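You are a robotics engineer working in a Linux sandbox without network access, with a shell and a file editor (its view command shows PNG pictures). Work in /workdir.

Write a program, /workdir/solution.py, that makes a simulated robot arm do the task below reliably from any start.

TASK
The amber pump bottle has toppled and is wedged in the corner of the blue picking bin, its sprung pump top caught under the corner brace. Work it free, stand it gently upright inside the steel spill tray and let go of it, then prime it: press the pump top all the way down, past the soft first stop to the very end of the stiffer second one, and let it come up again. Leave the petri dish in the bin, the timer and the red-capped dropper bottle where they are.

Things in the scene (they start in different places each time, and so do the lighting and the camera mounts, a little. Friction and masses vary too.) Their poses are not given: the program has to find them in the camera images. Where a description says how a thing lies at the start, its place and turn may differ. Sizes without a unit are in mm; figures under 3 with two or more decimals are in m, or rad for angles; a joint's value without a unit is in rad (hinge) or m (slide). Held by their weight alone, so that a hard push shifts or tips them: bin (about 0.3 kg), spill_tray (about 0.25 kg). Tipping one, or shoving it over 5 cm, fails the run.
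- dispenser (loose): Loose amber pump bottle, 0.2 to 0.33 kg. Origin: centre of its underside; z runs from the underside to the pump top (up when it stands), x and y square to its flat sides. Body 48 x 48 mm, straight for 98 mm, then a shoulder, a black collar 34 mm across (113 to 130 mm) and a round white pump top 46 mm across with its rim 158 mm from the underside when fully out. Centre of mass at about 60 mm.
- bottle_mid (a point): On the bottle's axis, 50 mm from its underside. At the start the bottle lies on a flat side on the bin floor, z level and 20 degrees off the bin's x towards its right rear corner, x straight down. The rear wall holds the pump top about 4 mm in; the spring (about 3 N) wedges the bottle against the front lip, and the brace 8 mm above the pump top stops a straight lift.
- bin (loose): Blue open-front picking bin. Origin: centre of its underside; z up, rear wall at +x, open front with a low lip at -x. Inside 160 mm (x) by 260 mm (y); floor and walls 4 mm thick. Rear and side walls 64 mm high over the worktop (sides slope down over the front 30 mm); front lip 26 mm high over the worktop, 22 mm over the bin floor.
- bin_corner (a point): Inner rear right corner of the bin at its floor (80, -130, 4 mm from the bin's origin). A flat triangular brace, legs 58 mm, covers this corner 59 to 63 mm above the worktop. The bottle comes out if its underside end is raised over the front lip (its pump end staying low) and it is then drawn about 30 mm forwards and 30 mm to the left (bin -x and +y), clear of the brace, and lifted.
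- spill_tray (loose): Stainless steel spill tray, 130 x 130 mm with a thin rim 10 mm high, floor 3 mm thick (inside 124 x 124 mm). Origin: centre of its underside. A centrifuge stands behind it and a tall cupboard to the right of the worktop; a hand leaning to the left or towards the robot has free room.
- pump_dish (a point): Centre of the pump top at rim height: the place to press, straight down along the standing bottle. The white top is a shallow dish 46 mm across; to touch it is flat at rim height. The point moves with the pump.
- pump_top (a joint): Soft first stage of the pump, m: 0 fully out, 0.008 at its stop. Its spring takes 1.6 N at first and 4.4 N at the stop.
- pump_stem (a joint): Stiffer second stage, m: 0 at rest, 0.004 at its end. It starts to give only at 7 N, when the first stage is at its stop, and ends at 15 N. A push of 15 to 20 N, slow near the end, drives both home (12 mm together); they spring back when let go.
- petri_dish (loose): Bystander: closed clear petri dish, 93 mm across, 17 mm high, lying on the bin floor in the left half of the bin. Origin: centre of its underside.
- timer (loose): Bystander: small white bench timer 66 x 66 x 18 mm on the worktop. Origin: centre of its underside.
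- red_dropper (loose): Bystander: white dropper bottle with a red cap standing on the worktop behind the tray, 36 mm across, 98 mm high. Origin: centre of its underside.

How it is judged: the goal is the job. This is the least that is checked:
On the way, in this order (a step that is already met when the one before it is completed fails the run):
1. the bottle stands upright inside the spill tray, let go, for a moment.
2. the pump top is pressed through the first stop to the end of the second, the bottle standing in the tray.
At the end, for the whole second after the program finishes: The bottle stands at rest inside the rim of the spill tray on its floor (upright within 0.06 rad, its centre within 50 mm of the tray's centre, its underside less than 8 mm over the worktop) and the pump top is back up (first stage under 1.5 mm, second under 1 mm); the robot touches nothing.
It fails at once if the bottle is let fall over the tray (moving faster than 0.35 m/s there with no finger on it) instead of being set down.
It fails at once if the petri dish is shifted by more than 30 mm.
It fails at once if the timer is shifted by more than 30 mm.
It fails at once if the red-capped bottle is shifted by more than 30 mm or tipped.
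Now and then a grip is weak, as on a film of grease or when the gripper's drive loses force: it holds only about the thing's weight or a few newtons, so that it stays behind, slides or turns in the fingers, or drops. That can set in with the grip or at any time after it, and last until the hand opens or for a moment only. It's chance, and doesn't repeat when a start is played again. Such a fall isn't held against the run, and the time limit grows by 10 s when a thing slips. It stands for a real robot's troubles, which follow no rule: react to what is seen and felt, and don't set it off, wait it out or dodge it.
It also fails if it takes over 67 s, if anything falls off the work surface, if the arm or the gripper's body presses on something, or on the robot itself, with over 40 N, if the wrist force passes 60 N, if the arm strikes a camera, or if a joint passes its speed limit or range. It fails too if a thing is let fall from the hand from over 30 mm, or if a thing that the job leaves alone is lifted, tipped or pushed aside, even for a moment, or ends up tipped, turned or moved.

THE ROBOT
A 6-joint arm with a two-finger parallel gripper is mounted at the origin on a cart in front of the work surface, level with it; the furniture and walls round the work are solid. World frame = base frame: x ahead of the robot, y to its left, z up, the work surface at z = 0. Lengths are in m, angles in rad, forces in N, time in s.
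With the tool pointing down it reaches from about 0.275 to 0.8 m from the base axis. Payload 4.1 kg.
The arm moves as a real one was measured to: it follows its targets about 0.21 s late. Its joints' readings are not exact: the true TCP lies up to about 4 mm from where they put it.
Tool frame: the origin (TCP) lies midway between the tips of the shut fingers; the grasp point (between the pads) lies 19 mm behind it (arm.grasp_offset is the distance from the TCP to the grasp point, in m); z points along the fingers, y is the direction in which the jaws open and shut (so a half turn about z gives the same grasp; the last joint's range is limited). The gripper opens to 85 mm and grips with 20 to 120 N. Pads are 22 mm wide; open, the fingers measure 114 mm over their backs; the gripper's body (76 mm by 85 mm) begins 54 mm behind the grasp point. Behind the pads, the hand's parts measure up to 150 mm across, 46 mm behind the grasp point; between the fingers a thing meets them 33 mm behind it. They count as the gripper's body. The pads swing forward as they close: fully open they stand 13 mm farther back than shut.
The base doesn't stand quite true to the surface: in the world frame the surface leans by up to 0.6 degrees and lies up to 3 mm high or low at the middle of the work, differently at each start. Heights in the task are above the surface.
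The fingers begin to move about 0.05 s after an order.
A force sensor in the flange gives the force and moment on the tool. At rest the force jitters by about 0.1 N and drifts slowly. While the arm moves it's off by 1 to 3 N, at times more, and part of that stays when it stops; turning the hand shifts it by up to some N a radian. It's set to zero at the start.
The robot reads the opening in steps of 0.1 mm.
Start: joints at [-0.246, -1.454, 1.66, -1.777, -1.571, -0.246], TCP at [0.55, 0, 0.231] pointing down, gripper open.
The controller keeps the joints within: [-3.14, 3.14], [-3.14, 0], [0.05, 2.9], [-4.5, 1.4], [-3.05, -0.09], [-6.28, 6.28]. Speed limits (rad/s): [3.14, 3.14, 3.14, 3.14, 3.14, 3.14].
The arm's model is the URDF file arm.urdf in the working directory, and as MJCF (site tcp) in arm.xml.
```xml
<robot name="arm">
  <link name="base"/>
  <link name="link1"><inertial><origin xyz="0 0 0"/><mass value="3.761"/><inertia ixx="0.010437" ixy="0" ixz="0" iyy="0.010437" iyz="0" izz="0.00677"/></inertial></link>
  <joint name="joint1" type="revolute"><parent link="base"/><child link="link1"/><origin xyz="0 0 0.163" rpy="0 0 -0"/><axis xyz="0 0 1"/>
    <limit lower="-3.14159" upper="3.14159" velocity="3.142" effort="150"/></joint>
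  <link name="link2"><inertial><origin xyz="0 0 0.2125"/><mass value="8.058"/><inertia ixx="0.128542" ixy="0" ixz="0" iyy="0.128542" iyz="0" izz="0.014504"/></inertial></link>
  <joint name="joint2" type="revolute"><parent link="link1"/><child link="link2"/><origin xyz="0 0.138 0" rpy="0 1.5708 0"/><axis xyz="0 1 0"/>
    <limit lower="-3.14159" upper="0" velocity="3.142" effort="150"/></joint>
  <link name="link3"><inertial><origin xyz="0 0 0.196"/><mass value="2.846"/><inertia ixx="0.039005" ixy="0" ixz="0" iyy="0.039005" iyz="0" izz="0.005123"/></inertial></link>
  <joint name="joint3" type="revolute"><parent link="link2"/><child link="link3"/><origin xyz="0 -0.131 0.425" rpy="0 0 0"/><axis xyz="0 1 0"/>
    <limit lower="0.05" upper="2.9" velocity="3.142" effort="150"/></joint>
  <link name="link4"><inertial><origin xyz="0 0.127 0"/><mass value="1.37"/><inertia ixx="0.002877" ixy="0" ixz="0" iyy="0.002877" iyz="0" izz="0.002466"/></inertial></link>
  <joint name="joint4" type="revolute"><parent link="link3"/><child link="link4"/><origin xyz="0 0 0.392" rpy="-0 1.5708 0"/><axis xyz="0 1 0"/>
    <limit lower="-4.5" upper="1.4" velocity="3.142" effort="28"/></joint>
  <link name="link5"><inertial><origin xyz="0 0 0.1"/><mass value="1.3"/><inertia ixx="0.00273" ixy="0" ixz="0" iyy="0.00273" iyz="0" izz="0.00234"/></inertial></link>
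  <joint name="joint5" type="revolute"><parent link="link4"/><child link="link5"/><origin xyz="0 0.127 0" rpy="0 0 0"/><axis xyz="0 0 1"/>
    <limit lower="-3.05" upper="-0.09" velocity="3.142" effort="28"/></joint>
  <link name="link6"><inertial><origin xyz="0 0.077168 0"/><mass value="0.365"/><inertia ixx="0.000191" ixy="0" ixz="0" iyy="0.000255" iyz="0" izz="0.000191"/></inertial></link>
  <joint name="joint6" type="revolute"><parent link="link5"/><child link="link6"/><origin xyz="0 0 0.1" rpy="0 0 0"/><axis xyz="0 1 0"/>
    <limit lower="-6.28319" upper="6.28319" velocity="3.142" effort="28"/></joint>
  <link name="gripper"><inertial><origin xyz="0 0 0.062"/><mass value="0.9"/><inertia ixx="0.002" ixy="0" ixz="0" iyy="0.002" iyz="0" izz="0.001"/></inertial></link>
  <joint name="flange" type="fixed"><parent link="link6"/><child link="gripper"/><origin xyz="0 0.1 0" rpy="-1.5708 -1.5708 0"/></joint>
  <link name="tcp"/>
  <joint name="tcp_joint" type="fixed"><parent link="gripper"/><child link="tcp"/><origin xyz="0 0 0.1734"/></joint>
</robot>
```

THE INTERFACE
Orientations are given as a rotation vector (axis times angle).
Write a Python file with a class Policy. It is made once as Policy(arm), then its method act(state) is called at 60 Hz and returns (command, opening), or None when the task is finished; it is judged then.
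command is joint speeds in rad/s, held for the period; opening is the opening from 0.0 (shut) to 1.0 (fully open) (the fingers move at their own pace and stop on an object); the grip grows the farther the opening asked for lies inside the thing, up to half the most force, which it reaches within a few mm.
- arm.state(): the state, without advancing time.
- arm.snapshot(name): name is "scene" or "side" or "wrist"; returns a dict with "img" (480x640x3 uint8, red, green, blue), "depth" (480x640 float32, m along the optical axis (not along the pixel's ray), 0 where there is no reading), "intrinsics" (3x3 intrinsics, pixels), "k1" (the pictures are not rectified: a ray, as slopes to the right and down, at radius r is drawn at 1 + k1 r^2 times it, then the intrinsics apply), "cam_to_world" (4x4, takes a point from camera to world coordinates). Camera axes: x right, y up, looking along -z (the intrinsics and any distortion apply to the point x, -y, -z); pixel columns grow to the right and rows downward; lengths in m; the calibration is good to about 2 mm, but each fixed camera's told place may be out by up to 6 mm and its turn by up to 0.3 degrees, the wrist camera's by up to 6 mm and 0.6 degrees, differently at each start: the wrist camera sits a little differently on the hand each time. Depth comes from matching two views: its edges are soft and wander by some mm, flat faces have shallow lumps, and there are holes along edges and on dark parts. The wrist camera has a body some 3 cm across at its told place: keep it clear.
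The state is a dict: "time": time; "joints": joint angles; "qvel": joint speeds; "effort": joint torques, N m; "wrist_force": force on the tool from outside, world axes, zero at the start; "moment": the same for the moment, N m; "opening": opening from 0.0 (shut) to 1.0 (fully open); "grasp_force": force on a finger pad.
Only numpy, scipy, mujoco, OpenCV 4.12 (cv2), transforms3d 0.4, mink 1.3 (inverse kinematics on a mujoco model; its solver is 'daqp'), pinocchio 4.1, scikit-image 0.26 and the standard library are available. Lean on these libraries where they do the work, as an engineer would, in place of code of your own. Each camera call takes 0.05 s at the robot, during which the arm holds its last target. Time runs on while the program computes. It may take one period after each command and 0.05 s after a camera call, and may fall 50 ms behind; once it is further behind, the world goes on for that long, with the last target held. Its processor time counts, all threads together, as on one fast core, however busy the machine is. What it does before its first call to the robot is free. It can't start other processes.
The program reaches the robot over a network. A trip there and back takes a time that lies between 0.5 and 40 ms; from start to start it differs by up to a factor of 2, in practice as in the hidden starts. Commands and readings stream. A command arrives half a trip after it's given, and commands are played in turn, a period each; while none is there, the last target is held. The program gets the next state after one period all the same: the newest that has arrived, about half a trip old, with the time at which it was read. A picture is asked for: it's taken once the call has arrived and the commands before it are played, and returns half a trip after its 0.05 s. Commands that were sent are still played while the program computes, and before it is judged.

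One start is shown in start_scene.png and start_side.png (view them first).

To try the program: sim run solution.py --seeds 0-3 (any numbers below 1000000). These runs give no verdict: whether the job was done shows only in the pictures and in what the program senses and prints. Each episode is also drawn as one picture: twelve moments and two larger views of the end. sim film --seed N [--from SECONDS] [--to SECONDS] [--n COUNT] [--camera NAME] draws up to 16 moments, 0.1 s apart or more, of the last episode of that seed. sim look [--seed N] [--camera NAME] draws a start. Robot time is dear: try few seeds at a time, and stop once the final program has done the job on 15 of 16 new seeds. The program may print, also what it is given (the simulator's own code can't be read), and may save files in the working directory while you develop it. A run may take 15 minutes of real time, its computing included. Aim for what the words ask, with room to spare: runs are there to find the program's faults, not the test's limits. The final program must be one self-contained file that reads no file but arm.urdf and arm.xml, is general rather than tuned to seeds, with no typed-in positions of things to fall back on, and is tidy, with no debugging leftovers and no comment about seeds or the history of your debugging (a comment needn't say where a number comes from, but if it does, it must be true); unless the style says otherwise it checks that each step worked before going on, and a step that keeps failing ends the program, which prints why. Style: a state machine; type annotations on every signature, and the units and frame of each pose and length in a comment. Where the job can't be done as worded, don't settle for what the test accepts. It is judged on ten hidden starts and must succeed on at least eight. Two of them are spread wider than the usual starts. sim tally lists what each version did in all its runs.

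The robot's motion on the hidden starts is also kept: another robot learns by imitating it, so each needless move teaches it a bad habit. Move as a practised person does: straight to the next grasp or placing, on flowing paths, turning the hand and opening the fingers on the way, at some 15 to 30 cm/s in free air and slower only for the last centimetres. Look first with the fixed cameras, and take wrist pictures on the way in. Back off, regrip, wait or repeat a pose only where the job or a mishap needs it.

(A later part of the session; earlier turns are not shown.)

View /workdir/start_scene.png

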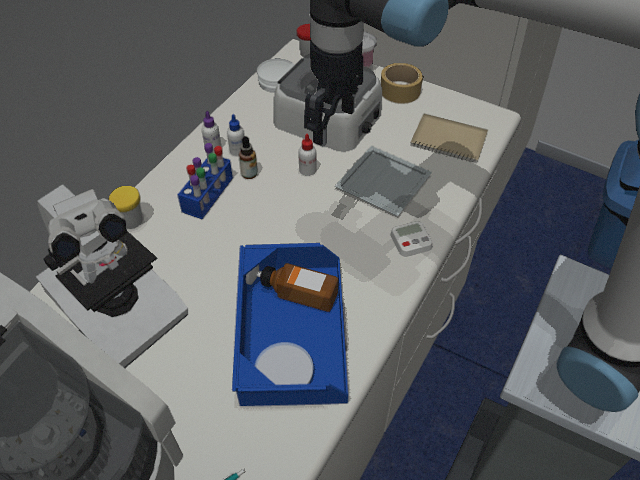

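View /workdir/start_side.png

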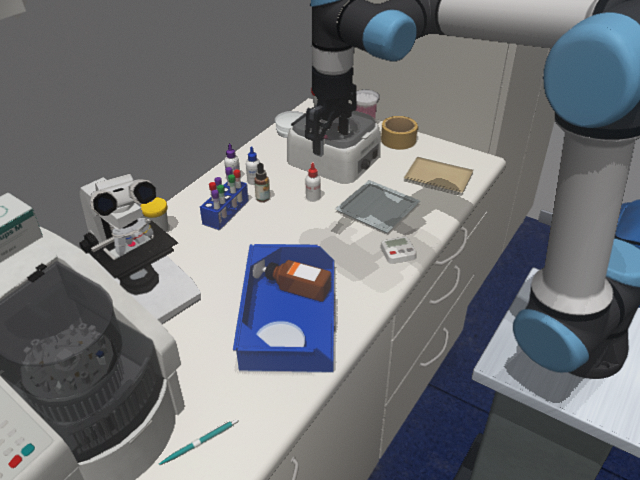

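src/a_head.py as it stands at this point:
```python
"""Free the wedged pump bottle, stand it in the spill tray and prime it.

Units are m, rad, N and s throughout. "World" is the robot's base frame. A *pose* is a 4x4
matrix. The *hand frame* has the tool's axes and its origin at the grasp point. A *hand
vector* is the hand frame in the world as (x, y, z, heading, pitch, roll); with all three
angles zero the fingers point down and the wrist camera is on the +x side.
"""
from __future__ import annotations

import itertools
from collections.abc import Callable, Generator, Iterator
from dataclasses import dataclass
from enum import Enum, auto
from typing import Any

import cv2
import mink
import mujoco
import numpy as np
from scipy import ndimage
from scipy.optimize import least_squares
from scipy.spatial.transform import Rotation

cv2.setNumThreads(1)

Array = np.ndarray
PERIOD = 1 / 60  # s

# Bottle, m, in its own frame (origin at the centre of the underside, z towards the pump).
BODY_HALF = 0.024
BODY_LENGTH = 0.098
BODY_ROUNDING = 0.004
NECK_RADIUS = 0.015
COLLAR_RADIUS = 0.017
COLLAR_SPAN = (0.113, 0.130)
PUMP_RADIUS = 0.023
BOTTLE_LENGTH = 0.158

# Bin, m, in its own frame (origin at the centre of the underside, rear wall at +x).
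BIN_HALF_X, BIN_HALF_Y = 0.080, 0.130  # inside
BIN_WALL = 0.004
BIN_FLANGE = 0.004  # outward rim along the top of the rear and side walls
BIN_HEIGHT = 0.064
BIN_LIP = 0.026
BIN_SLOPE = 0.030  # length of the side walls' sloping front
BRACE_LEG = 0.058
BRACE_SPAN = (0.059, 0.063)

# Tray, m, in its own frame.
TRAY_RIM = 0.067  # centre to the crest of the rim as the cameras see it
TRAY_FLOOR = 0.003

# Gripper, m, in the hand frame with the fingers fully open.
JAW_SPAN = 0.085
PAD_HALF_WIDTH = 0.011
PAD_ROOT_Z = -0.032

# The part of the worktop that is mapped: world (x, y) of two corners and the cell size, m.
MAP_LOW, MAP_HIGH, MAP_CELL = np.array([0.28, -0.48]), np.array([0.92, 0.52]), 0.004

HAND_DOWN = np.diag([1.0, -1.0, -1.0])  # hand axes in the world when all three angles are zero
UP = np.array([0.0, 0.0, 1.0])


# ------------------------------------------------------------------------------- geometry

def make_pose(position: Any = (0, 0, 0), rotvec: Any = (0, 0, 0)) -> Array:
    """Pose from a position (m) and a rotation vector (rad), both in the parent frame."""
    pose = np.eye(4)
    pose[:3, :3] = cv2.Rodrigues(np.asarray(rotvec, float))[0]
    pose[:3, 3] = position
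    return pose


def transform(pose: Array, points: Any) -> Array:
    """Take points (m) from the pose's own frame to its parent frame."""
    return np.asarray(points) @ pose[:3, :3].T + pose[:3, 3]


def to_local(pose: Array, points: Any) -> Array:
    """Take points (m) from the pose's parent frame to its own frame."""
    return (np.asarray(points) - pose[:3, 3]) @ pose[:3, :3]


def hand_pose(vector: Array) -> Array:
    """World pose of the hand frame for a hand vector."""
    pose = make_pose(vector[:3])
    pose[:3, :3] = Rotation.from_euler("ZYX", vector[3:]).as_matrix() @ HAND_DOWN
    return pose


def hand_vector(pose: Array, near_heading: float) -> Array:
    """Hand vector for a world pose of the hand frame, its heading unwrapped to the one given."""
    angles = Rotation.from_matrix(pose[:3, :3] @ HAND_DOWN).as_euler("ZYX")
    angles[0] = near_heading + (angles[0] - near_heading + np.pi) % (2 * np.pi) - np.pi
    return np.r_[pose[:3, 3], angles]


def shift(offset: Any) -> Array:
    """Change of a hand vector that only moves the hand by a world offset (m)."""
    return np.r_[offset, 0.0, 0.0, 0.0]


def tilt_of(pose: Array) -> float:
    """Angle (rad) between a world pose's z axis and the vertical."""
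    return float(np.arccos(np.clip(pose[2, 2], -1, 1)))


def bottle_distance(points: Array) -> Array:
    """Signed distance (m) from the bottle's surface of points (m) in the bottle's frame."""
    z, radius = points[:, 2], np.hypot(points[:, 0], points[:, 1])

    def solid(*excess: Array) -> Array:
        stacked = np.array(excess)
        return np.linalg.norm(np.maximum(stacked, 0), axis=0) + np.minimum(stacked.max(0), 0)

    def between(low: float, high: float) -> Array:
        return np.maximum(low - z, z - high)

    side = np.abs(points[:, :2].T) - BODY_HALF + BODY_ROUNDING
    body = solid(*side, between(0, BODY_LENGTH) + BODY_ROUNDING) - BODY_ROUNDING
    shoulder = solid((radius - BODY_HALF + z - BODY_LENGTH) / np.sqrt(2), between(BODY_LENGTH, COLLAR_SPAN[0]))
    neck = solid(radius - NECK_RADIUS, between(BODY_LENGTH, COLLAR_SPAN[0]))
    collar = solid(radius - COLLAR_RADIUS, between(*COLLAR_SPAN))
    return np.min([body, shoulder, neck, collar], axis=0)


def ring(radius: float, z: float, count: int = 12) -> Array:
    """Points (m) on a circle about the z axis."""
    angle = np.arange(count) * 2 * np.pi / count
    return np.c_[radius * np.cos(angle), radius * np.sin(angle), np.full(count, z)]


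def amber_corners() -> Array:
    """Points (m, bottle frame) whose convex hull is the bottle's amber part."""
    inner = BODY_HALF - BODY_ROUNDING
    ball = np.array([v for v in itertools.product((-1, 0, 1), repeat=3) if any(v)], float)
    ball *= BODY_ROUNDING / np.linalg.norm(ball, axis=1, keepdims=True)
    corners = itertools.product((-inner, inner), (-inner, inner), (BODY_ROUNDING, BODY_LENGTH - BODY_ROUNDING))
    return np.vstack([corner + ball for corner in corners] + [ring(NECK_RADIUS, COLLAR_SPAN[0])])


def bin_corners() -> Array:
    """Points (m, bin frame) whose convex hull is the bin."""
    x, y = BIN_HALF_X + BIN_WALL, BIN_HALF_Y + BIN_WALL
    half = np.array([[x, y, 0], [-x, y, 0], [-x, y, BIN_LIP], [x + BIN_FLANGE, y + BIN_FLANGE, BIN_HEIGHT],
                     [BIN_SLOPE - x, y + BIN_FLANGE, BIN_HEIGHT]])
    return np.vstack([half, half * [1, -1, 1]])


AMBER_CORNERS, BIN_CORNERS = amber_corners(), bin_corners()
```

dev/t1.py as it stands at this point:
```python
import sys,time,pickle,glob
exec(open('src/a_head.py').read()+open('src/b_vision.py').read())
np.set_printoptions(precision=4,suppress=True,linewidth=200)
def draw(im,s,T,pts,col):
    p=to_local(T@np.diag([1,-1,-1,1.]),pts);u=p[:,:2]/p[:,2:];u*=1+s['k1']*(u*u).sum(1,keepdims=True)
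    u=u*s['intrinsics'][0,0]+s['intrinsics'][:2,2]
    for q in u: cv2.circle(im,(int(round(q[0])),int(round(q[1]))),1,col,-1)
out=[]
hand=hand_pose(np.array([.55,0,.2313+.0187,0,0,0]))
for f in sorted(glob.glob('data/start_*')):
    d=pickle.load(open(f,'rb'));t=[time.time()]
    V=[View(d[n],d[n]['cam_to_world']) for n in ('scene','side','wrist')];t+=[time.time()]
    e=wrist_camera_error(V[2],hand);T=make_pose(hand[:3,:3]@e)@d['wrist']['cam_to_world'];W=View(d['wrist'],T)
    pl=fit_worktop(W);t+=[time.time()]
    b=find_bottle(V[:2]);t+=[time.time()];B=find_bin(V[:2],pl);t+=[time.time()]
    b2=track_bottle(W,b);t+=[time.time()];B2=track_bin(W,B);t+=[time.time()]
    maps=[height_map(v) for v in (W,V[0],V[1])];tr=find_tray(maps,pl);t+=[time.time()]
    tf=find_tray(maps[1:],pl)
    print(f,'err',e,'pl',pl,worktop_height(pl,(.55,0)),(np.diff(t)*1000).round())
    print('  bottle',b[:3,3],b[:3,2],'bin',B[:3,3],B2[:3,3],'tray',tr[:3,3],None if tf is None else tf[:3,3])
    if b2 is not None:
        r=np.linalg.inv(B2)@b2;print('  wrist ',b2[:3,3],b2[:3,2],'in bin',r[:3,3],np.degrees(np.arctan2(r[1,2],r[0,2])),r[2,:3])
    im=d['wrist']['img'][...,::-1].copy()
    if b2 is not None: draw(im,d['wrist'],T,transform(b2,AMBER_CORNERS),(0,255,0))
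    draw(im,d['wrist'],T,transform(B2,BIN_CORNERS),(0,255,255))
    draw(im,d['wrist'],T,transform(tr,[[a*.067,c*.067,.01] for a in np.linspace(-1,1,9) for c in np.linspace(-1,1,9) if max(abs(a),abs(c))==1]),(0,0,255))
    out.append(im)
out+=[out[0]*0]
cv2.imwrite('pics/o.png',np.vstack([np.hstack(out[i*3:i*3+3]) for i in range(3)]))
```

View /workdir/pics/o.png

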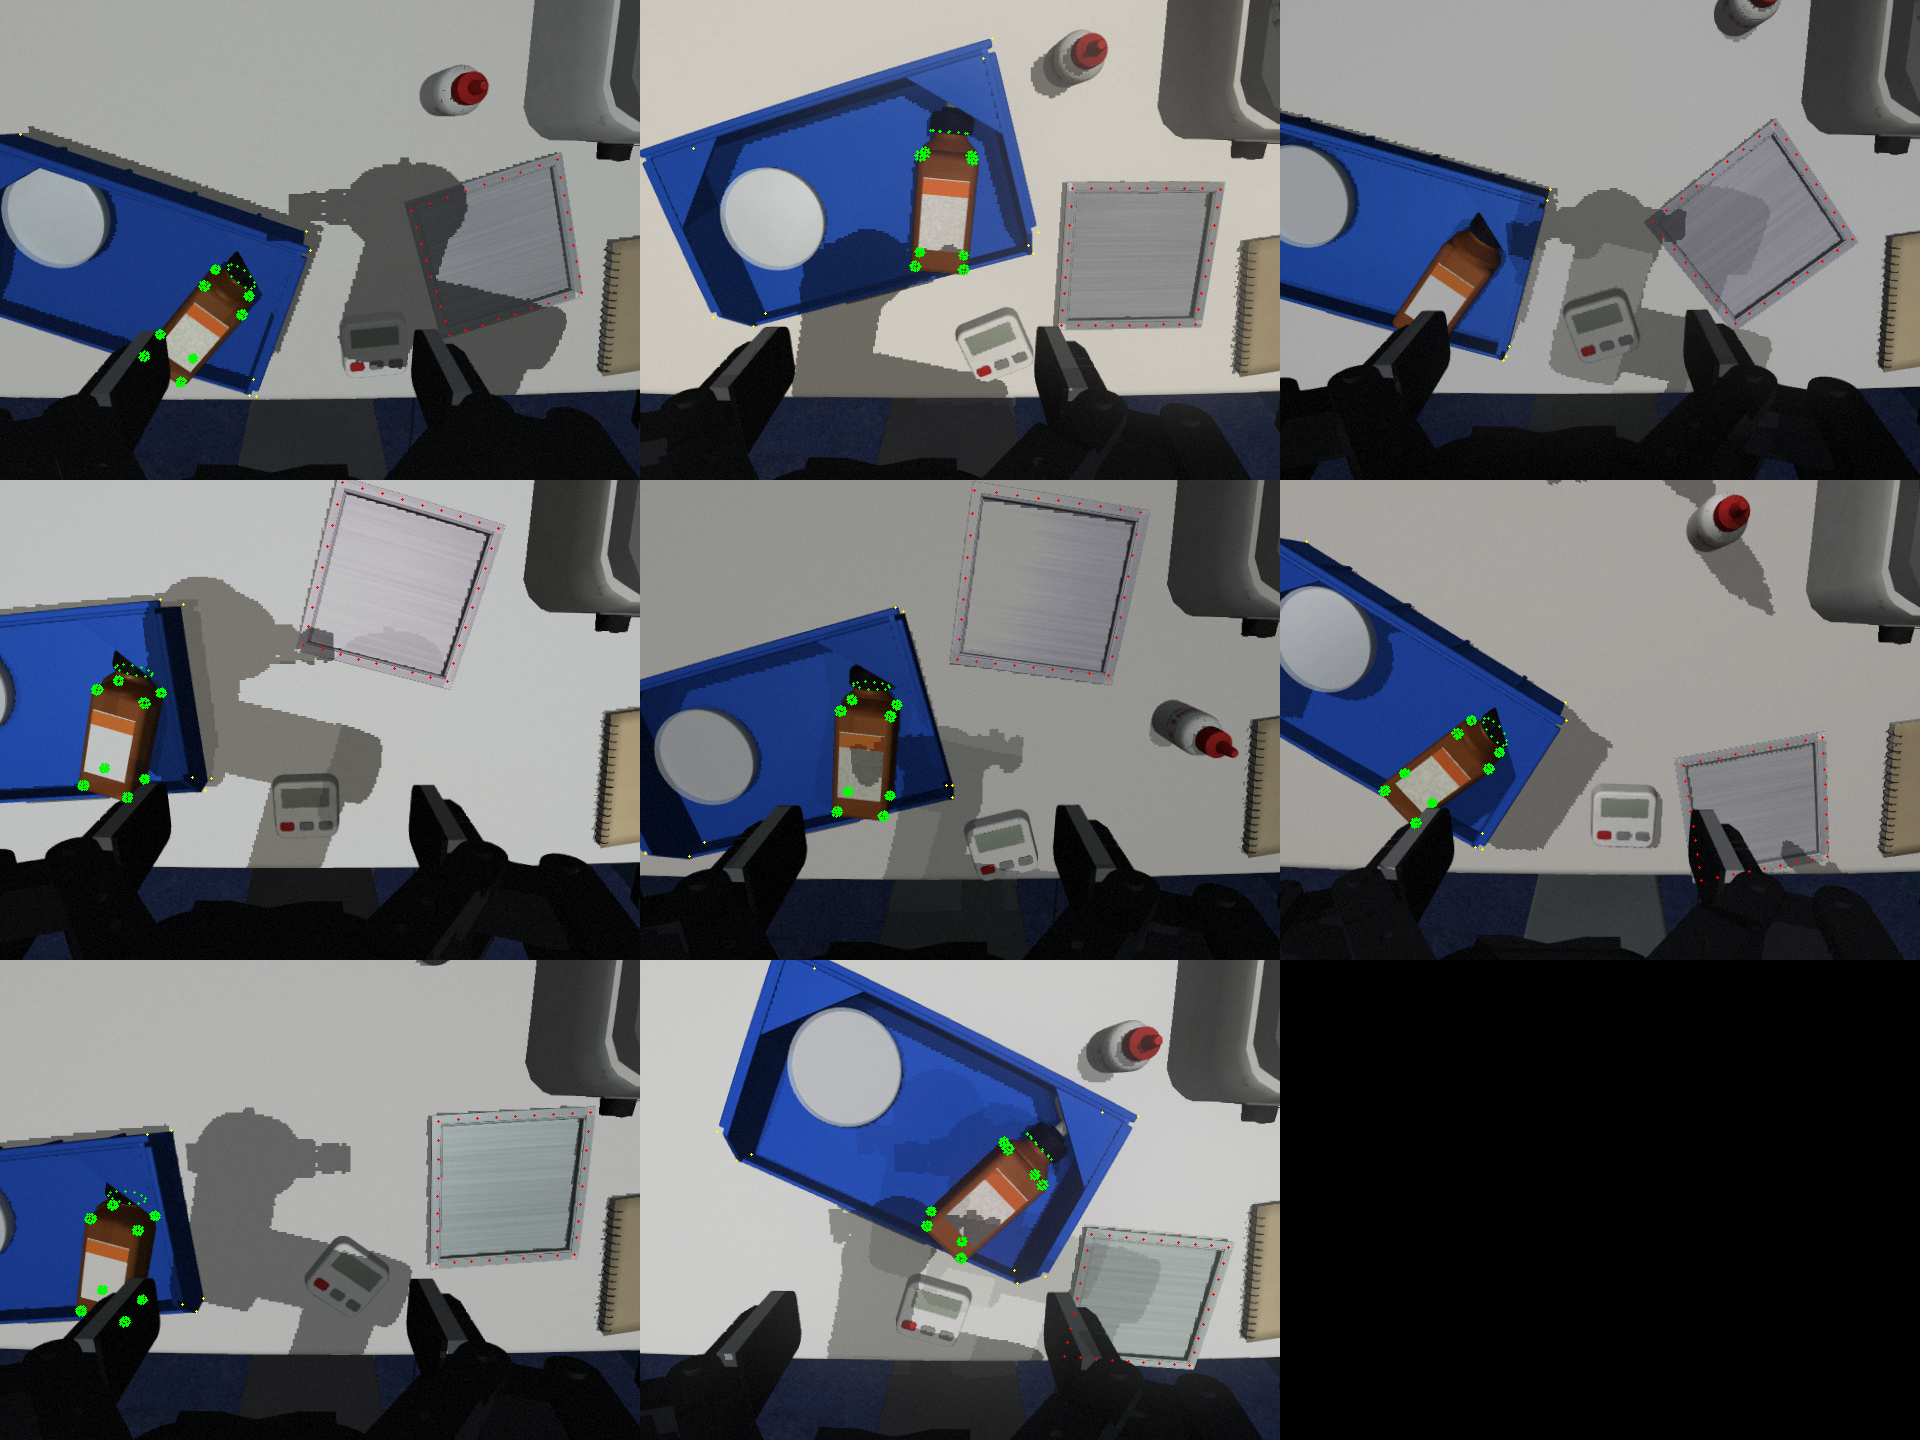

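```bash
cd /workdir; cat > src/c_plan.py <<'E'

# ------------------------------------------------------------------ kinematics and planning

class Kinematics:
    """Forward and inverse kinematics of the hand frame."""

    def __init__(self, grasp_offset: float) -> None:
        self.tcp = make_pose((0, 0, grasp_offset))  # in the hand frame
        self.model = mujoco.MjModel.from_xml_path("arm.xml")
        self.configuration = mink.Configuration(self.model)
        self.task = mink.FrameTask("tcp", "site", position_cost=1.0, orientation_cost=0.3)
        self.low, self.high = self.model.jnt_range.T + [[0.08], [-0.08]]  # rad

    def hand(self, joints: Array) -> Array:
        """World pose of the hand frame."""
        self.configuration.update(joints)
        return self.configuration.get_transform_frame_to_world("tcp", "site").as_matrix() @ np.linalg.inv(self.tcp)

    def solve(self, vector: Array, joints: Array) -> Array | None:
        """Joint angles (rad) near the given ones that reach a hand vector, within the ranges."""
        self.configuration.update(joints)
        self.task.set_target(mink.SE3.from_matrix(hand_pose(vector) @ self.tcp))
        for _ in range(20):
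            step = mink.solve_ik(self.configuration, [self.task], 1.0, "daqp", damping=1e-7, limits=[])
            size = np.abs(step).max()
            self.configuration.integrate_inplace(step, min(1.0, 0.4 / max(size, 1e-9)))
            if size < 0.003:
                found = self.configuration.q
                return found if (found > self.low).all() and (found < self.high).all() else None
        return None


class Workcell:
    """Collision model of the arm, the held bottle, the bin and whatever else was seen."""
    RANGE = 0.03  # m; larger gaps are not told apart
    THINGS, WORKTOP, ARM_ROOT, FOREARM = 1, 2, 4, 8  # contact groups

    def __init__(self, kinematics: Kinematics, plane: Array, columns: Array) -> None:
        """Columns are rows of world (x, y, top z), m."""
        self.kinematics = kinematics
        spec = mujoco.MjSpec.from_file("arm.xml")
        self._add_robot(spec)
        self._add_bin(spec)
        spec.worldbody.add_geom(type=mujoco.mjtGeom.mjGEOM_PLANE, size=[1, 1, 1], contype=0, conaffinity=self.WORKTOP,
                                pos=[0, 0, worktop_height(plane, (MAP_LOW + MAP_HIGH) / 2)])
        for x, y, top in columns:
            self._box(spec.worldbody, (x - COLUMN / 2, y - COLUMN / 2, -0.01), (x + COLUMN / 2, y + COLUMN / 2, top),
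                      contype=0, conaffinity=self.THINGS)
        bottle = spec.worldbody.add_body(name="bottle")
        bottle.add_freejoint()
        meets = dict(contype=self.THINGS, conaffinity=0, margin=self.RANGE)
        self._box(bottle, (-BODY_HALF, -BODY_HALF, 0), (BODY_HALF, BODY_HALF, BODY_LENGTH), **meets)
        bottle.add_geom(type=mujoco.mjtGeom.mjGEOM_CYLINDER, size=[PUMP_RADIUS, 0, 0],
                        fromto=[0, 0, BODY_LENGTH, 0, 0, BOTTLE_LENGTH], **meets)
        self.model = spec.compile()
        self.data = mujoco.MjData(self.model)

    @staticmethod
    def _box(body: mujoco.MjsBody, low: Any, high: Any, **options: Any) -> None:
        """Add a box between two opposite corners (m, the body's frame)."""
        body.add_geom(type=mujoco.mjtGeom.mjGEOM_BOX, pos=np.add(low, high) / 2,
                      size=np.abs(np.subtract(high, low)) / 2, **options)

    def _add_robot(self, spec: mujoco.MjSpec) -> None:
        """Generous capsules for the links, and the hand with its fingers at APPROACH_GAP."""
        around = self.THINGS | self.WORKTOP
        links = [  # body, ends (m, its frame), radius (m), groups that it meets, group that it is in
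            ("link1", (0, 0, -0.16, 0, 0, 0.02), 0.075, 0, self.ARM_ROOT),
            ("link2", (0, -0.10, 0, 0, 0.02, 0), 0.065, 0, self.ARM_ROOT),
            ("link2", (0, 0, 0, 0, 0, 0.425), 0.055, 0, self.ARM_ROOT),
            ("link3", (0, 0, 0, 0, 0, 0.392), 0.048, around, self.FOREARM),
            ("link4", (0, -0.02, 0, 0, 0.12, 0), 0.050, around | self.ARM_ROOT, 0),
            ("link5", (0, 0, -0.01, 0, 0, 0.11), 0.050, around | self.ARM_ROOT, 0),
            ("link5", (0, -0.02, 0.1, 0, 0.06, 0.1), 0.050, around | self.ARM_ROOT, 0)]
        for name, ends, radius, meets, group in links:
            spec.body(name).add_geom(type=mujoco.mjtGeom.mjGEOM_CAPSULE, fromto=ends, size=[radius, 0, 0],
                                     contype=meets, conaffinity=group, margin=self.RANGE * bool(meets))
        hand = spec.body("gripper").add_body(pos=spec.site("tcp").pos - self.kinematics.tcp[:3, 3])
        meets = dict(contype=around | self.ARM_ROOT | self.FOREARM, conaffinity=0, margin=self.RANGE)
        inner = APPROACH_GAP / 2
        for side in (-1, 1):
            self._box(hand, (-0.011, side * inner, -0.033), (0.011, side * (inner + 0.0145), 0.0165), **meets)
            hand.add_geom(type=mujoco.mjtGeom.mjGEOM_CYLINDER, size=[0.008, 0, 0], **meets,
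                          fromto=[-0.014, side * (inner + 0.025), -0.038, 0.014, side * (inner + 0.025), -0.038])
        self._box(hand, (-0.016, -0.070, -0.100), (0.016, 0.070, -0.048), **meets)
        hand.add_geom(type=mujoco.mjtGeom.mjGEOM_CYLINDER, fromto=[0, 0, -0.054, 0, 0, -0.19], size=[0.039, 0, 0], **meets)
        hand.add_geom(type=mujoco.mjtGeom.mjGEOM_SPHERE, pos=WRIST_CAMERA, size=[0.026, 0, 0], **meets)

    def _add_bin(self, spec: mujoco.MjSpec) -> None:
        """The bin's walls and braces, on a body that can be put anywhere."""
        body = spec.worldbody.add_body(mocap=True)
        group = dict(contype=0, conaffinity=self.THINGS)
        x, y, wall, rim = BIN_HALF_X, BIN_HALF_Y, BIN_WALL, BIN_WALL + BIN_FLANGE
        self._box(body, (x, -y - rim, 0), (x + rim, y + rim, BIN_HEIGHT), **group)
        self._box(body, (-x - wall, -y, 0), (-x, y, BIN_LIP), **group)
        for side in (-1, 1):
            profile = [(x, 0), (-x - wall, 0), (-x - wall, BIN_LIP), (BIN_SLOPE - x - wall, BIN_HEIGHT), (x, BIN_HEIGHT)]
            corner = [(x, y), (x - BRACE_LEG, y), (x, y - BRACE_LEG)]
            parts = {f"wall{side}": [(u, side * v, w) for u, w in profile for v in (y, y + rim)],
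                     f"brace{side}": [(u, side * v, w) for u, v in corner for w in BRACE_SPAN]}
            for name, vertices in parts.items():
                spec.add_mesh(name=name, uservert=np.ravel(vertices))
                body.add_geom(type=mujoco.mjtGeom.mjGEOM_MESH, meshname=name, **group)

    def put_bin(self, pose: Array) -> None:
        """Set the bin's world pose."""
        self.data.mocap_pos[0] = pose[:3, 3]
        mujoco.mju_mat2Quat(self.data.mocap_quat[0], pose[:3, :3].ravel())

    def gaps(self, vectors: Any, joints: Array, held: Array | None = None) -> tuple[Array, Array]:
        """Free gap (m) at each of a run of hand vectors, and the joint angles (rad) at the last.

        A gap is -1 out of reach. `held` is the pose in the hand frame of a bottle that is carried.
        """
        gaps = np.full(len(vectors), -1.0)
        for i, vector in enumerate(vectors):
            found = self.kinematics.solve(vector, joints)
            if found is None:
                break
            joints = found
            bottle = make_pose(2 * UP) if held is None else hand_pose(vector) @ held
            self.data.qpos[:9] = np.r_[joints, bottle[:3, 3]]
            mujoco.mju_mat2Quat(self.data.qpos[9:], bottle[:3, :3].ravel())
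            mujoco.mj_kinematics(self.model, self.data)
            mujoco.mj_collision(self.model, self.data)
            gaps[i] = self.data.contact.dist.min(initial=self.RANGE)
        return gaps, joints


def obstacle_columns(maps: list[Array], plane: Array, bin_pose: Array, bottle: Array) -> Array:
    """World (x, y, top z), m, of columns that cover all but the bin and the bottle.

    The first height map is the wrist camera's and is trusted wherever it has a reading.
    """
    heights = np.nan_to_num(np.where(np.isnan(maps[0]), np.fmin.reduce(maps[1:]), maps[0]))
    cells = np.argwhere(heights > 0.013)
    points = np.c_[MAP_LOW + (cells + 0.5) * MAP_CELL, heights[tuple(cells.T)]]
    beyond_wall = (np.abs(to_local(bin_pose, points)[:, :2]) - [BIN_HALF_X, BIN_HALF_Y]).max(1)
    lying_in_bin = (beyond_wall < -0.015) & (points[:, 2] < 0.028)
    keep = ((beyond_wall > 0.022) | lying_in_bin) & (bottle_distance(to_local(bottle, points)) > 0.03)
    blocks, block_of = np.unique((points[keep, :2] // COLUMN).astype(int), axis=0, return_inverse=True)
    tops = np.zeros(len(blocks))
    np.maximum.at(tops, block_of.ravel(), points[keep, 2])
    tops += np.interp(tops, [0.03, 0.06, 0.16, 0.18], [0, 0.015, 0.015, 0.2])  # thin tips and tall things read low
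    centres = (blocks + 0.5) * COLUMN
    return np.c_[centres, tops + centres @ plane[:2] + plane[2]]


@dataclass
class Stroke:
    """A smooth change of the hand vector; strokes that overlap in time add up to a flowing path."""
    change: Array
    start: float  # s
    duration: float  # s

    @property
    def end(self) -> float:
        return self.start + self.duration

    def done_by(self, time: float) -> Array:
        """The part of the change made by a time (s), on a minimum-jerk profile."""
        s = min(max((time - self.start) / self.duration, 0.0), 1.0)
        return self.change * s ** 3 * (10 - 15 * s + 6 * s * s)


def stroke_time(change: Array) -> float:
    """Time (s) that a change of the hand vector takes in free air."""
    return max(0.4 + np.linalg.norm(change[:3]) / 0.24, 0.4 + np.linalg.norm(change[3:]) / 1.15)


def plan_route(cell: Workcell, start: Array, goal: Array, joints: Array, held: Array | None = None,
               rise: float = 0.0) -> list[Stroke] | None:
    """The lowest free path between two hand vectors, rising by at least `rise` (m) on the way."""
    routes = [] if rise else [[Stroke(goal - start, 0.0, stroke_time(goal - start))]]
    for extra, lead in itertools.product((0.0, 0.025, 0.05, 0.08, 0.12), (0.25, 0.55)):
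        top = max(start[2] + rise, goal[2]) + extra
        up, down = shift((top - start[2]) * UP), shift((goal[2] - top) * UP)
        across = goal - start - up - down
        first = Stroke(up, 0.0, stroke_time(up))
        middle = Stroke(across, lead * first.duration, stroke_time(across))
        last = Stroke(down, max(middle.end - (0.9 - lead) * stroke_time(down), 0.7 * first.end), stroke_time(down))
        routes.append([first, middle, last])
    best, best_slack = None, -0.012
    for route in routes:
        times = np.linspace(0, max(stroke.end for stroke in route), 22)
        path = np.array([start + sum(stroke.done_by(time) for stroke in route) for time in times])
        gaps, _ = cell.gaps(path, joints, held)
        from_start, from_goal = (np.linalg.norm(path[:, :3] - end[:3], axis=1) for end in (start, goal))
        wanted = np.minimum(0.018, np.minimum(gaps[0] + 0.2 * from_start, gaps[-1] + 0.2 * from_goal))
        slack = (gaps - wanted).min() if gaps[-1] > -1 else -1
        if slack > -0.002:
            return route
        if slack > best_slack:
            best, best_slack = route, slack
    return best


def backed_off(vector: Array, distance: float) -> Array:
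    """A hand vector drawn back along the fingers by a distance (m)."""
    return vector + shift(-distance * hand_pose(vector)[:3, 2])


def way_out(bottle: Array, bin_pose: Array) -> list[Array]:
    """World poses that take the bottle from under the brace: raised, then drawn; none if it is free."""
    local = np.linalg.inv(bin_pose) @ bottle
    pump = transform(local, ring(PUMP_RADIUS, BOTTLE_LENGTH))
    side = np.sign(pump[:, 1].mean())
    inward = np.array([1, side, 0]) / np.sqrt(2)
    covered = (pump @ inward).max() - (BIN_HALF_X + BIN_HALF_Y - BRACE_LEG) / np.sqrt(2)
    centre = pump.mean(0)
    in_bin = abs(centre[0]) < BIN_HALF_X + 0.01 and abs(centre[1]) < BIN_HALF_Y and centre[2] < BRACE_SPAN[0]
    if not in_bin or covered < -0.006:
        return []
    pivot = make_pose(pump[pump[:, 2].argmin()])
    hinge = np.cross(UP, local[:3, 2])
    turn = make_pose(rotvec=hinge / np.linalg.norm(hinge) * max(PRY_SLOPE + np.arcsin(local[2, 2]), 0))
    raised = make_pose(0.0015 * UP) @ pivot @ turn @ np.linalg.inv(pivot) @ local
    drawn = make_pose(0.002 * UP - (covered + 0.015) * inward) @ raised
    return [bin_pose @ raised, bin_pose @ drawn]


def grasp_pose(face: int, lean: float, along: float, above: float) -> Array:
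    """Pose of the hand frame in the bottle's frame.

    The hand comes from one of the four flat faces, leaning (rad) over the pump end, with the
    grasp point `along` (m) from the underside and `above` (m) the axis towards that face.
    """
    return (make_pose(rotvec=(0, 0, face * np.pi / 2)) @ make_pose((-above, 0, along), (0, np.pi / 2 + lean, 0))
            @ make_pose(rotvec=(0, 0, np.pi)))


def plan_grasp(cell: Workcell, bottle: Array, exits: list[Array], start: Array, joints: Array) -> Array | None:
    """Hand pose in the bottle's frame that has room to go in and to follow the exits (world poses).

    The more the hand leans now, the steeper it stands, and the more room it has, at the tray.
    """
    best, best_score = None, -np.inf
    for face in range(4):
        if (bottle @ grasp_pose(face, 0.6, 0, 0))[2, 2] > -0.45:
            continue
        nearby = joints
        for lean, along, above in itertools.product((0.61, 0.52, 0.44, 0.3), (0.062, 0.052), (0.012, 0.016)):
            merit = 0.02 * lean + 0.15 * along - 0.5 * above
            if merit + 0.008 < best_score:
                continue
            grasp = grasp_pose(face, lean, along, above)
            vectors = [hand_vector(pose @ grasp, start[4 - 1]) for pose in [bottle, *exits]]
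            gaps, nearby = cell.gaps([backed_off(vectors[0], 0.04), *vectors], nearby)
            score = min(gaps.min(), 0.008) + merit - 0.003 * abs(vectors[0][3] - start[3])
            if gaps.min() > -0.002 and score > best_score:
                best, best_score = grasp, score
    return best


def plan_placing(cell: Workcell, tray: Array, held: Array, start: Array, joints: Array, upright: bool,
                 headings: Array) -> tuple[Array, float] | None:
    """Hand vector that rests the bottle on the tray's floor, and its free gap (m).

    The bottle is stood up, or else laid on the face that is lowest now. `held` is its pose in the
    hand frame; the hand's heading (rad, world) is chosen from those given.
    """
    bottle = hand_pose(start) @ held
    faces = np.array([[0, 0, 1]] if upright else [[1, 0, 0], [-1, 0, 0], [0, 1, 0], [0, -1, 0]], float)
    top = faces[np.argmax(faces @ bottle[2, :3])]
    levelling = Rotation.align_vectors([UP], [bottle[:3, :3] @ top])[0].as_rotvec()
    base = np.zeros(3) if upright else np.array([0, 0, BODY_LENGTH / 2 + 0.006]) - BODY_HALF * top  # bottle frame
    levelled = make_pose(rotvec=levelling) @ make_pose(-transform(bottle, base)) @ hand_pose(start)
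    best, best_score = None, -np.inf
    for heading in headings:
        turn = make_pose(rotvec=(heading - hand_vector(levelled, start[3])[3]) * UP)
        centred = hand_vector(turn @ levelled, heading) + shift(tray[:3, 3] + TRAY_FLOOR * UP)
        ahead = shift((np.cos(heading), np.sin(heading), 0))
        for offset in (0.0, 0.015, -0.015) if upright else (0.0,):
            merit = -0.006 * abs(heading - start[3]) - 0.2 * abs(offset)
            if merit + 0.022 < best_score:
                continue
            vector = centred + offset * ahead
            gaps, found = cell.gaps([vector, backed_off(vector, RETREAT)], joints)
            gap = min(gaps.min(), 0.008 + cell.gaps([vector], found, held)[0][0])
            score = min(gap, 0.022) + merit
            if gap > 0.001 and score > best_score:
                best, best_score = (vector, gap), score
            joints = found
    return best

E
sed -i 's/start\[4 - 1\]/start[3]/' src/c_plan.py
python - <<'E'
s=open('/workdir/src/a_head.py').read()
s=s.replace('''PAD_ROOT_Z = -0.032
''','''PAD_ROOT_Z = -0.032
WRIST_CAMERA = (0.075, 0.013, -0.123)

# Choices of motion.
APPROACH_GAP = 0.064  # m between the pads going in; wider, the knuckles would meet the bin's wall
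HOVER = 0.085  # m back along the fingers, where the last part of the approach begins
RETREAT = 0.04  # m back along the fingers after letting go
PRY_SLOPE = 0.22  # rad; keeps the bottle over the front lip while it is drawn
''').replace('''0.52]), 0.004
''','''0.52]), 0.004
COLUMN = 0.016  # m, width of the columns that stand for obstacles
''')
open('/workdir/src/a_head.py','w').write(s)
E
cat > dev/t2.py <<'E'
import sys,time,pickle,glob
exec(open('src/a_head.py').read()+open('src/b_vision.py').read()+open('src/c_plan.py').read())
np.set_printoptions(precision=4,suppress=True,linewidth=200)
K=Kinematics(0.0187)
for f in sorted(glob.glob('data/start_*')):
    d=pickle.load(open(f,'rb'));q=d['state']['joints'];hand=K.hand(q);v0=hand_vector(hand,0)
    V=[View(d[n],d[n]['cam_to_world']) for n in ('scene','side','wrist')]
    e=wrist_camera_error(V[2],hand);T=make_pose(hand[:3,:3]@e)@d['wrist']['cam_to_world'];W=View(d['wrist'],T)
    pl=fit_worktop(W);b=find_bottle(V[:2]);B=track_bin(W,find_bin(V[:2],pl))
    b2=track_bottle(W,b)
    if b2 is None:
        print('notrack',[(p.sum(),(p&W.solid).sum(),np.median(bottle_distance(to_local(b,W.points[p&W.solid])))) for p in blobs(W.amber,30)]);b2=b
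    b=b2
    maps=[height_map(v) for v in (W,V[0],V[1])];tr=find_tray(maps[:1],pl);t=[time.time()]
    cols=obstacle_columns(maps,pl,B,b);cell=Workcell(K,pl,cols);cell.put_bin(B);t+=[time.time()]
    ex=way_out(b,B);g=plan_grasp(cell,b,ex,v0,q);t+=[time.time()]
    vs=[hand_vector(p@g,0) for p in [b,*ex]]
    gaps,q1=cell.gaps(vs,q)
    r0=plan_route(cell,v0,backed_off(vs[0],HOVER),q);t+=[time.time()]
    held=np.linalg.inv(g)
    pv,gap=plan_placing(cell,tr,held,vs[-1],q1,True,np.arange(-2.0,0.7,0.15));t+=[time.time()]
    r=plan_route(cell,vs[-1],pv+shift(.015*UP),q1,held,0.06);t+=[time.time()]
    print(f,len(cols),(np.diff(t)*1000).round(),'grasp',g[:3,3],vs[0],gaps,len(r0),'draw',np.linalg.norm(vs[2]-vs[1]))
    print('   place',pv,round(gap,4),K.solve(pv,q1),'route',r and [(round(s.change[2],3),round(s.start,2),round(s.end,2)) for s in r])
    if f.endswith('1.pkl'):
        for lean,al,ab in itertools.product((0.7,0.61, 0.52, 0.44), (0.07,0.062, 0.052), (0.012, 0.016)):
            print(lean,al,ab,cell.gaps([hand_vector(p@grasp_pose(0,lean,al,ab),0) for p in [b,*ex]],q)[0])
E
OMP_NUM_THREADS=1 python dev/t2.py
```

```text
data/start_0.pkl 377 [16. 26.  6. 47. 54.] grasp [-0.016  0.     0.062] [ 0.4571  0.0922  0.0455 -0.725   0.3143 -0.0026] [0.004  0.0053 0.029 ] 1 draw 0.04676377930310756
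   place [ 0.4945 -0.182   0.0628  0.25   -1.2708 -0.    ] 0.03 [-1.1401 -0.8324  2.5169 -3.7816 -0.3488 -1.0171] route [(np.float64(0.085), 0.0, np.float64(0.75)), (np.float64(0.0), np.float64(0.41), np.float64(2.59)), (np.float64(-0.075), np.float64(2.34), np.float64(3.05))]
data/start_1.pkl 388 [14. 26.  5. 43. 17.] grasp [-0.016  0.     0.062] [ 0.5661 -0.0038  0.0427 -0.0761  0.3181 -0.0074] [0.0042 0.0042 0.029 ] 1 draw 0.047476431932054225
   place [ 0.4865 -0.186   0.065   0.25   -1.2708 -0.    ] 0.03 [-1.1675 -0.8625  2.5389 -3.7059 -0.3359 -1.0889] route [(np.float64(0.085), 0.0, np.float64(0.75)), (np.float64(0.0), np.float64(0.19), np.float64(2.17)), (np.float64(-0.069), np.float64(1.72), np.float64(2.41))]
0.7 0.07 0.012 [-0.0084 -0.0035 -0.0096]
0.7 0.07 0.016 [-0.0044 -0.0009 -0.0062]
0.7 0.062 0.012 [-0.008  -0.0017 -0.0125]
0.7 0.062 0.016 [-0.0065  0.0022 -0.0085]
0.7 0.052 0.012 [-0.0103  0.0017 -0.0113]
0.7 0.052 0.016 [-0.0063  0.0049 -0.0074]
0.61 0.07 0.012 [-0.0052 -0.0013 -0.0001]
0.61 0.07 0.016 [-0.0034 -0.0002  0.0038]
0.61 0.062 0.012 [-0.0076  0.0018 -0.0004]
0.61 0.062 0.016 [-0.0038  0.0029  0.0036]
0.61 0.052 0.012 [-0.0077  0.0056  0.0015]
0.61 0.052 0.016 [-0.0037  0.0067  0.0054]
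0.52 0.07 0.012 [-0.0047 -0.0005  0.011 ]
0.52 0.07 0.016 [-0.0012  0.0004  0.015 ]
0.52 0.062 0.012 [-0.0053  0.0025  0.012 ]
0.52 0.062 0.016 [-0.0013  0.0034  0.0159]
0.52 0.052 0.012 [-0.0051  0.0063  0.0141]
0.52 0.052 0.016 [-0.0011  0.0072  0.018 ]
0.44 0.07 0.012 [-0.0032  0.0001  0.0193]
0.44 0.07 0.016 [0.0008 0.0008 0.0221]
0.44 0.062 0.012 [-0.0032  0.003   0.0224]
0.44 0.062 0.016 [0.0008 0.0038 0.0251]
0.44 0.052 0.012 [-0.003   0.0068  0.0245]
0.44 0.052 0.016 [0.001  0.0075 0.0288]
notrack [(np.int64(923), np.int64(757), np.float64(-0.0024207947190571302))]
data/start_2.pkl 424 [17. 21.  6. 17. 58.] grasp [-0.016  0.     0.062] [ 0.4885  0.1171  0.0488 -0.7612  0.619  -0.1185] [0.0049 0.0054 0.0084] 1 draw 0.05047085930497284
   place [ 0.5149 -0.1425  0.067  -0.8    -0.9608 -0.    ] 0.03 [-0.3516 -1.0058  2.4346 -3.9107 -1.9341  0.269 ] route [(np.float64(0.085), 0.0, np.float64(0.75)), (np.float64(0.0), np.float64(0.41), np.float64(2.37)), (np.float64(-0.074), np.float64(2.13), np.float64(2.83))]
data/start_3.pkl 370 [14. 25.  6. 58. 58.] grasp [-0.016  0.     0.062] [ 0.5137  0.1625  0.0407 -0.2885  0.3097  0.0109] [0.0034 0.0052 0.0283] 1 draw 0.04577111808166723
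   place [ 0.6153 -0.0842  0.0598  0.4    -1.2708 -0.    ] 0.0016 [-0.7459 -0.7281  2.2185 -3.9882 -0.5148 -0.5786] route [(np.float64(0.085), 0.0, np.float64(0.75)), (np.float64(0.0), np.float64(0.41), np.float64(2.48)), (np.float64(-0.074), np.float64(2.24), np.float64(2.94))]
data/start_4.pkl 386 [15. 26.  6. 66. 33.] grasp [-0.016  0.     0.062] [ 0.5048  0.0687  0.044  -0.1065  0.4555  0.0185] [0.0001 0.0007 0.0226] 1 draw 0.048357422426425975
   place [ 0.6032 -0.0851  0.0627  0.1    -1.1308 -0.    ] 0.0158 [-0.633  -0.8341  2.3377 -4.0805 -0.9206 -0.3662] route [(np.float64(0.11), 0.0, np.float64(0.86)), (np.float64(0.0), np.float64(0.47), np.float64(2.44)), (np.float64(-0.098), np.float64(2.16), np.float64(2.97))]
data/start_5.pkl 395 [16. 28.  5. 45. 53.] grasp [-0.016  0.     0.062] [ 0.4852  0.1227  0.038  -0.9293  0.4355 -0.0104] [0.0028 0.0027 0.0273] 1 draw 0.04867734472133207
   place [ 0.4255 -0.1651  0.0629 -1.1    -1.1308 -0.    ] 0.0089 [-0.3023 -0.8334  2.5248 -4.2399 -2.2752  0.4116] route [(np.float64(0.085), 0.0, np.float64(0.75)), (np.float64(0.0), np.float64(0.41), np.float64(2.38)), (np.float64(-0.069), np.float64(2.14), np.float64(2.83))]
data/start_6.pkl 391 [15. 25.  5. 23. 22.] grasp [-0.016  0.     0.062] [ 0.4763  0.1667  0.0426 -0.2589  0.4542  0.0067] [0.001  0.0012 0.0239] 1 draw 0.048453434784363564
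   place [ 0.5103 -0.1828  0.0642 -0.2    -1.1308 -0.    ] 0.0299 [-0.8872 -0.8261  2.5355 -4.3039 -0.9595 -0.3363] route [(np.float64(0.085), 0.0, np.float64(0.75)), (np.float64(0.0), np.float64(0.41), np.float64(2.41)), (np.float64(-0.071), np.float64(2.17), np.float64(2.86))]
data/start_7.pkl 390 [15. 26.  5. 43. 55.] grasp [-0.016  0.     0.052] [ 0.5317 -0.0352  0.0452 -0.8038  0.3005 -0.0336] [0.0073 0.005  0.0285] 1 draw 0.047211769861880075
   place [ 0.4025 -0.198   0.0587  0.25   -1.2708 -0.    ] 0.0248 [-1.4485 -1.2206  2.6936 -2.6532 -0.3253 -1.9807] route [(np.float64(0.18), 0.0, np.float64(1.15)), (np.float64(0.0), np.float64(0.29), np.float64(2.5)), (np.float64(-0.177), np.float64(1.76), np.float64(2.89))]
```

```bash
cd /workdir; python - <<'E'
s=open('src/c_plan.py').read()
a=s.index("        inner = APPROACH_GAP / 2");b=s.index("        hand.add_geom(type=mujoco.mjtGeom.mjGEOM_CYLINDER, fromto=[0, 0, -0.054")
s=s[:a]+'''        for side in (-1, 1):
            finger = hand.add_body()
            finger.add_joint(type=mujoco.mjtJoint.mjJNT_SLIDE, axis=[0, -side, 0])
            finger.add_joint(type=mujoco.mjtJoint.mjJNT_SLIDE, axis=[0, 0, 1])
            spec.add_mesh(name=f"finger{side}", uservert=np.ravel([FINGER * [x, side, 1] for x in (-1, 1)]))
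            finger.add_geom(type=mujoco.mjtGeom.mjGEOM_MESH, meshname=f"finger{side}", **meets)
        self._box(hand, (-0.009, -0.070, -0.100), (0.009, 0.070, -0.050), **meets)
        self._box(hand, (-0.019, -0.0425, -0.100), (0.019, 0.0425, -0.050), **meets)
'''+s[b:]
s=s.replace("size=[0.026, 0, 0]","size=[0.023, 0, 0]").replace("and the hand with its fingers at APPROACH_GAP.","and the hand with sliding fingers.")
s=s.replace('''            self.data.qpos[:9] = np.r_[joints, bottle[:3, 3]]
            mujoco.mju_mat2Quat(self.data.qpos[9:], bottle[:3, :3].ravel())''','''            self.data.qpos[:-4] = np.r_[joints, finger, finger, bottle[:3, 3]]
            mujoco.mju_mat2Quat(self.data.qpos[-4:], bottle[:3, :3].ravel())''')
s=s.replace('''    def gaps(self, vectors: Any, joints: Array, held: Array | None = None) -> tuple[Array, Array]:''','''    def gaps(self, vectors: Any, joints: Array, jaw: float, held: Array | None = None) -> tuple[Array, Array]:''')
s=s.replace('''        A gap is -1 out of reach. `held` is the pose in the hand frame of a bottle that is carried.
        """
''','''        A gap is -1 out of reach. `jaw` is the opening (m) and `held` the pose in the hand frame of
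        a bottle that is carried.
        """
        closed = 1 - jaw / JAW_SPAN
        finger = (closed * JAW_SPAN / 2, PAD_SWING * (1 - (1 - closed) ** 2.5))
''')
s=s.replace("cell.gaps(path, joints, held)","cell.gaps(path, joints, APPROACH_GAP if held is None else 2 * BODY_HALF, held)")
s=s.replace('''            gaps, nearby = cell.gaps([backed_off(vectors[0], 0.04), *vectors], nearby)
''','''            going_in, nearby = cell.gaps([backed_off(vectors[0], 0.04), vectors[0]], nearby, APPROACH_GAP)
            gaps = np.r_[going_in, cell.gaps(vectors[1:], nearby, 2 * BODY_HALF)[0]]
''')
s=s.replace("cell.gaps([vector, backed_off(vector, RETREAT)], joints)","cell.gaps([vector, backed_off(vector, RETREAT)], joints, RELEASE_GAP)").replace("cell.gaps([vector], found, held)","cell.gaps([vector], found, RELEASE_GAP, held)")
open('src/c_plan.py','w').write(s)
s=open('src/a_head.py').read()
s=s.replace('''WRIST_CAMERA =''','''PAD_SWING = 0.013  # how far the pads move forward as they shut
FINGER = np.array([[0.011, 0.0425, 0.0055], [0.011, 0.0505, 0.0055], [0.008, 0.057, -0.003], [0.008, 0.075, -0.043],
                   [0.008, 0.075, -0.050], [0.014, 0.056, -0.045], [0.014, 0.043, -0.045]])  # a quarter of the hull
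WRIST_CAMERA =''').replace("APPROACH_GAP = 0.064","APPROACH_GAP = 0.061").replace("HOVER =","RELEASE_GAP = 0.072  # m between the pads after letting go\nHOVER =")
open('src/a_head.py','w').write(s)
s=open('dev/t2.py').read()
s=s.replace("cell.gaps(vs,q)","cell.gaps(vs,q,.061)")
s=s[:s.index("            print(lean")]+'''            o=[]
            for p,j in zip([b,*ex],(.061,.048,.048)):
                gp=cell.gaps([hand_vector(p@grasp_pose(0,lean,al,ab),0)],q,j)[0][0];c=cell.data.contact
                o+=[round(float(gp)*1000,1),c.geom[c.dist.argmin()].tolist() if len(c.dist) else 0]
            print(lean,al,ab,o)
        print([(i,cell.model.geom_bodyid[i].item(),cell.model.geom_type[i].item()) for i in range(cell.model.ngeom) if cell.model.geom_bodyid[i]])
        break
'''
open('dev/t2b.py','w').write(s)
E
OMP_NUM_THREADS=1 python dev/t2b.py
```

```text
data/start_0.pkl 377 [13. 22.  5. 18. 19.] grasp [-0.016  0.     0.052] [ 0.4496  0.0989  0.0456 -0.7257  0.5343 -0.0029] [-0.0019  0.006   0.0213] 1 draw 0.04676377930310757
   place [ 0.4989 -0.1665  0.0528 -0.8    -1.0508  0.    ] 0.024 [-0.422  -0.8635  2.4617 -4.1877 -1.8968  0.1948] route [(np.float64(0.085), 0.0, np.float64(0.75)), (np.float64(0.0), np.float64(0.41), np.float64(2.37)), (np.float64(-0.087), np.float64(2.11), np.float64(2.87))]
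data/start_1.pkl 388 [14. 24.  5. 35.  6.] grasp [-0.016  0.     0.052] [ 0.5562 -0.0031  0.0428 -0.0773  0.458  -0.0078] [-0.0018  0.0055  0.03  ] 1 draw 0.047476431932054225
   place [ 0.486  -0.1812  0.055  -0.05   -1.1308 -0.    ] 0.03 [-1.0372 -0.8099  2.5909 -4.2156 -0.7151 -0.5729] route [(np.float64(0.06), 0.0, np.float64(0.65)), (np.float64(0.0), np.float64(0.16), np.float64(2.12)), (np.float64(-0.057), np.float64(1.71), np.float64(2.34))]
0.7 0.07 0.012 [-13.8, [401, 404], -3.5, [398, 405], -6.6, [399, 402]]
0.7 0.07 0.016 [-11.2, [401, 404], -0.5, [401, 404], -3.2, [399, 402]]
0.7 0.062 0.012 [-11.6, [401, 404], -1.7, [398, 405], -9.5, [399, 402]]
0.7 0.062 0.016 [-9.0, [401, 404], 2.2, [398, 405], -5.5, [399, 402]]
0.7 0.052 0.012 [-8.9, [401, 404], 1.7, [398, 405], -8.3, [399, 402]]
0.7 0.052 0.016 [-6.3, [401, 404], 4.9, [398, 405], -4.4, [399, 402]]
0.61 0.07 0.012 [-12.1, [401, 404], -1.9, [401, 404], 2.9, [399, 402]]
0.61 0.07 0.016 [-9.7, [401, 404], -171.9, [396, 402], 6.8, [399, 402]]
0.61 0.062 0.012 [-9.8, [401, 404], -168.6, [396, 402], 2.6, [399, 402]]
0.61 0.062 0.016 [-7.4, [401, 404], 3.7, [401, 404], 6.6, [399, 402]]
0.61 0.052 0.012 [-7.0, [401, 404], 5.1, [401, 404], 4.5, [399, 402]]
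0.61 0.052 0.016 [-4.6, [401, 404], 7.6, [401, 404], 8.4, [399, 402]]
0.52 0.07 0.012 [-10.5, [401, 404], -0.7, [401, 404], 14.0, [399, 402]]
0.52 0.07 0.016 [-8.3, [401, 404], -172.1, [396, 402], 18.0, [399, 402]]
0.52 0.062 0.012 [-8.2, [401, 404], 2.4, [401, 404], 15.0, [399, 402]]
0.52 0.062 0.016 [-6.0, [401, 404], 4.8, [401, 404], 18.9, [399, 402]]
0.52 0.052 0.012 [-5.3, [401, 404], 6.3, [401, 404], 17.1, [399, 402]]
0.52 0.052 0.016 [-3.1, [401, 404], 8.7, [401, 404], 21.0, [399, 402]]
0.44 0.07 0.012 [-9.3, [401, 404], 0.2, [401, 404], 24.3, [399, 402]]
0.44 0.07 0.016 [-7.1, [401, 404], -202.4, [397, 402], 28.3, [399, 402]]
0.44 0.062 0.012 [-6.9, [401, 404], 3.3, [401, 404], 25.9, [399, 402]]
0.44 0.062 0.016 [-4.8, [401, 404], 5.5, [401, 404], 29.8, [399, 402]]
0.44 0.052 0.012 [-3.9, [401, 404], 7.3, [401, 404], 28.2, [399, 402]]
0.44 0.052 0.016 [-1.8, [401, 404], 9.5, [401, 404], 30.0, 0]
[(389, 1, 3), (390, 2, 3), (391, 2, 3), (392, 3, 3), (393, 4, 3), (394, 5, 3), (395, 5, 3), (396, 8, 6), (397, 8, 6), (398, 8, 5), (399, 8, 2), (400, 9, 7), (401, 10, 7), (402, 11, 6), (403, 11, 6), (404, 11, 7), (405, 11, 7), (406, 11, 7), (407, 11, 7), (408, 12, 6), (409, 12, 5)]
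```

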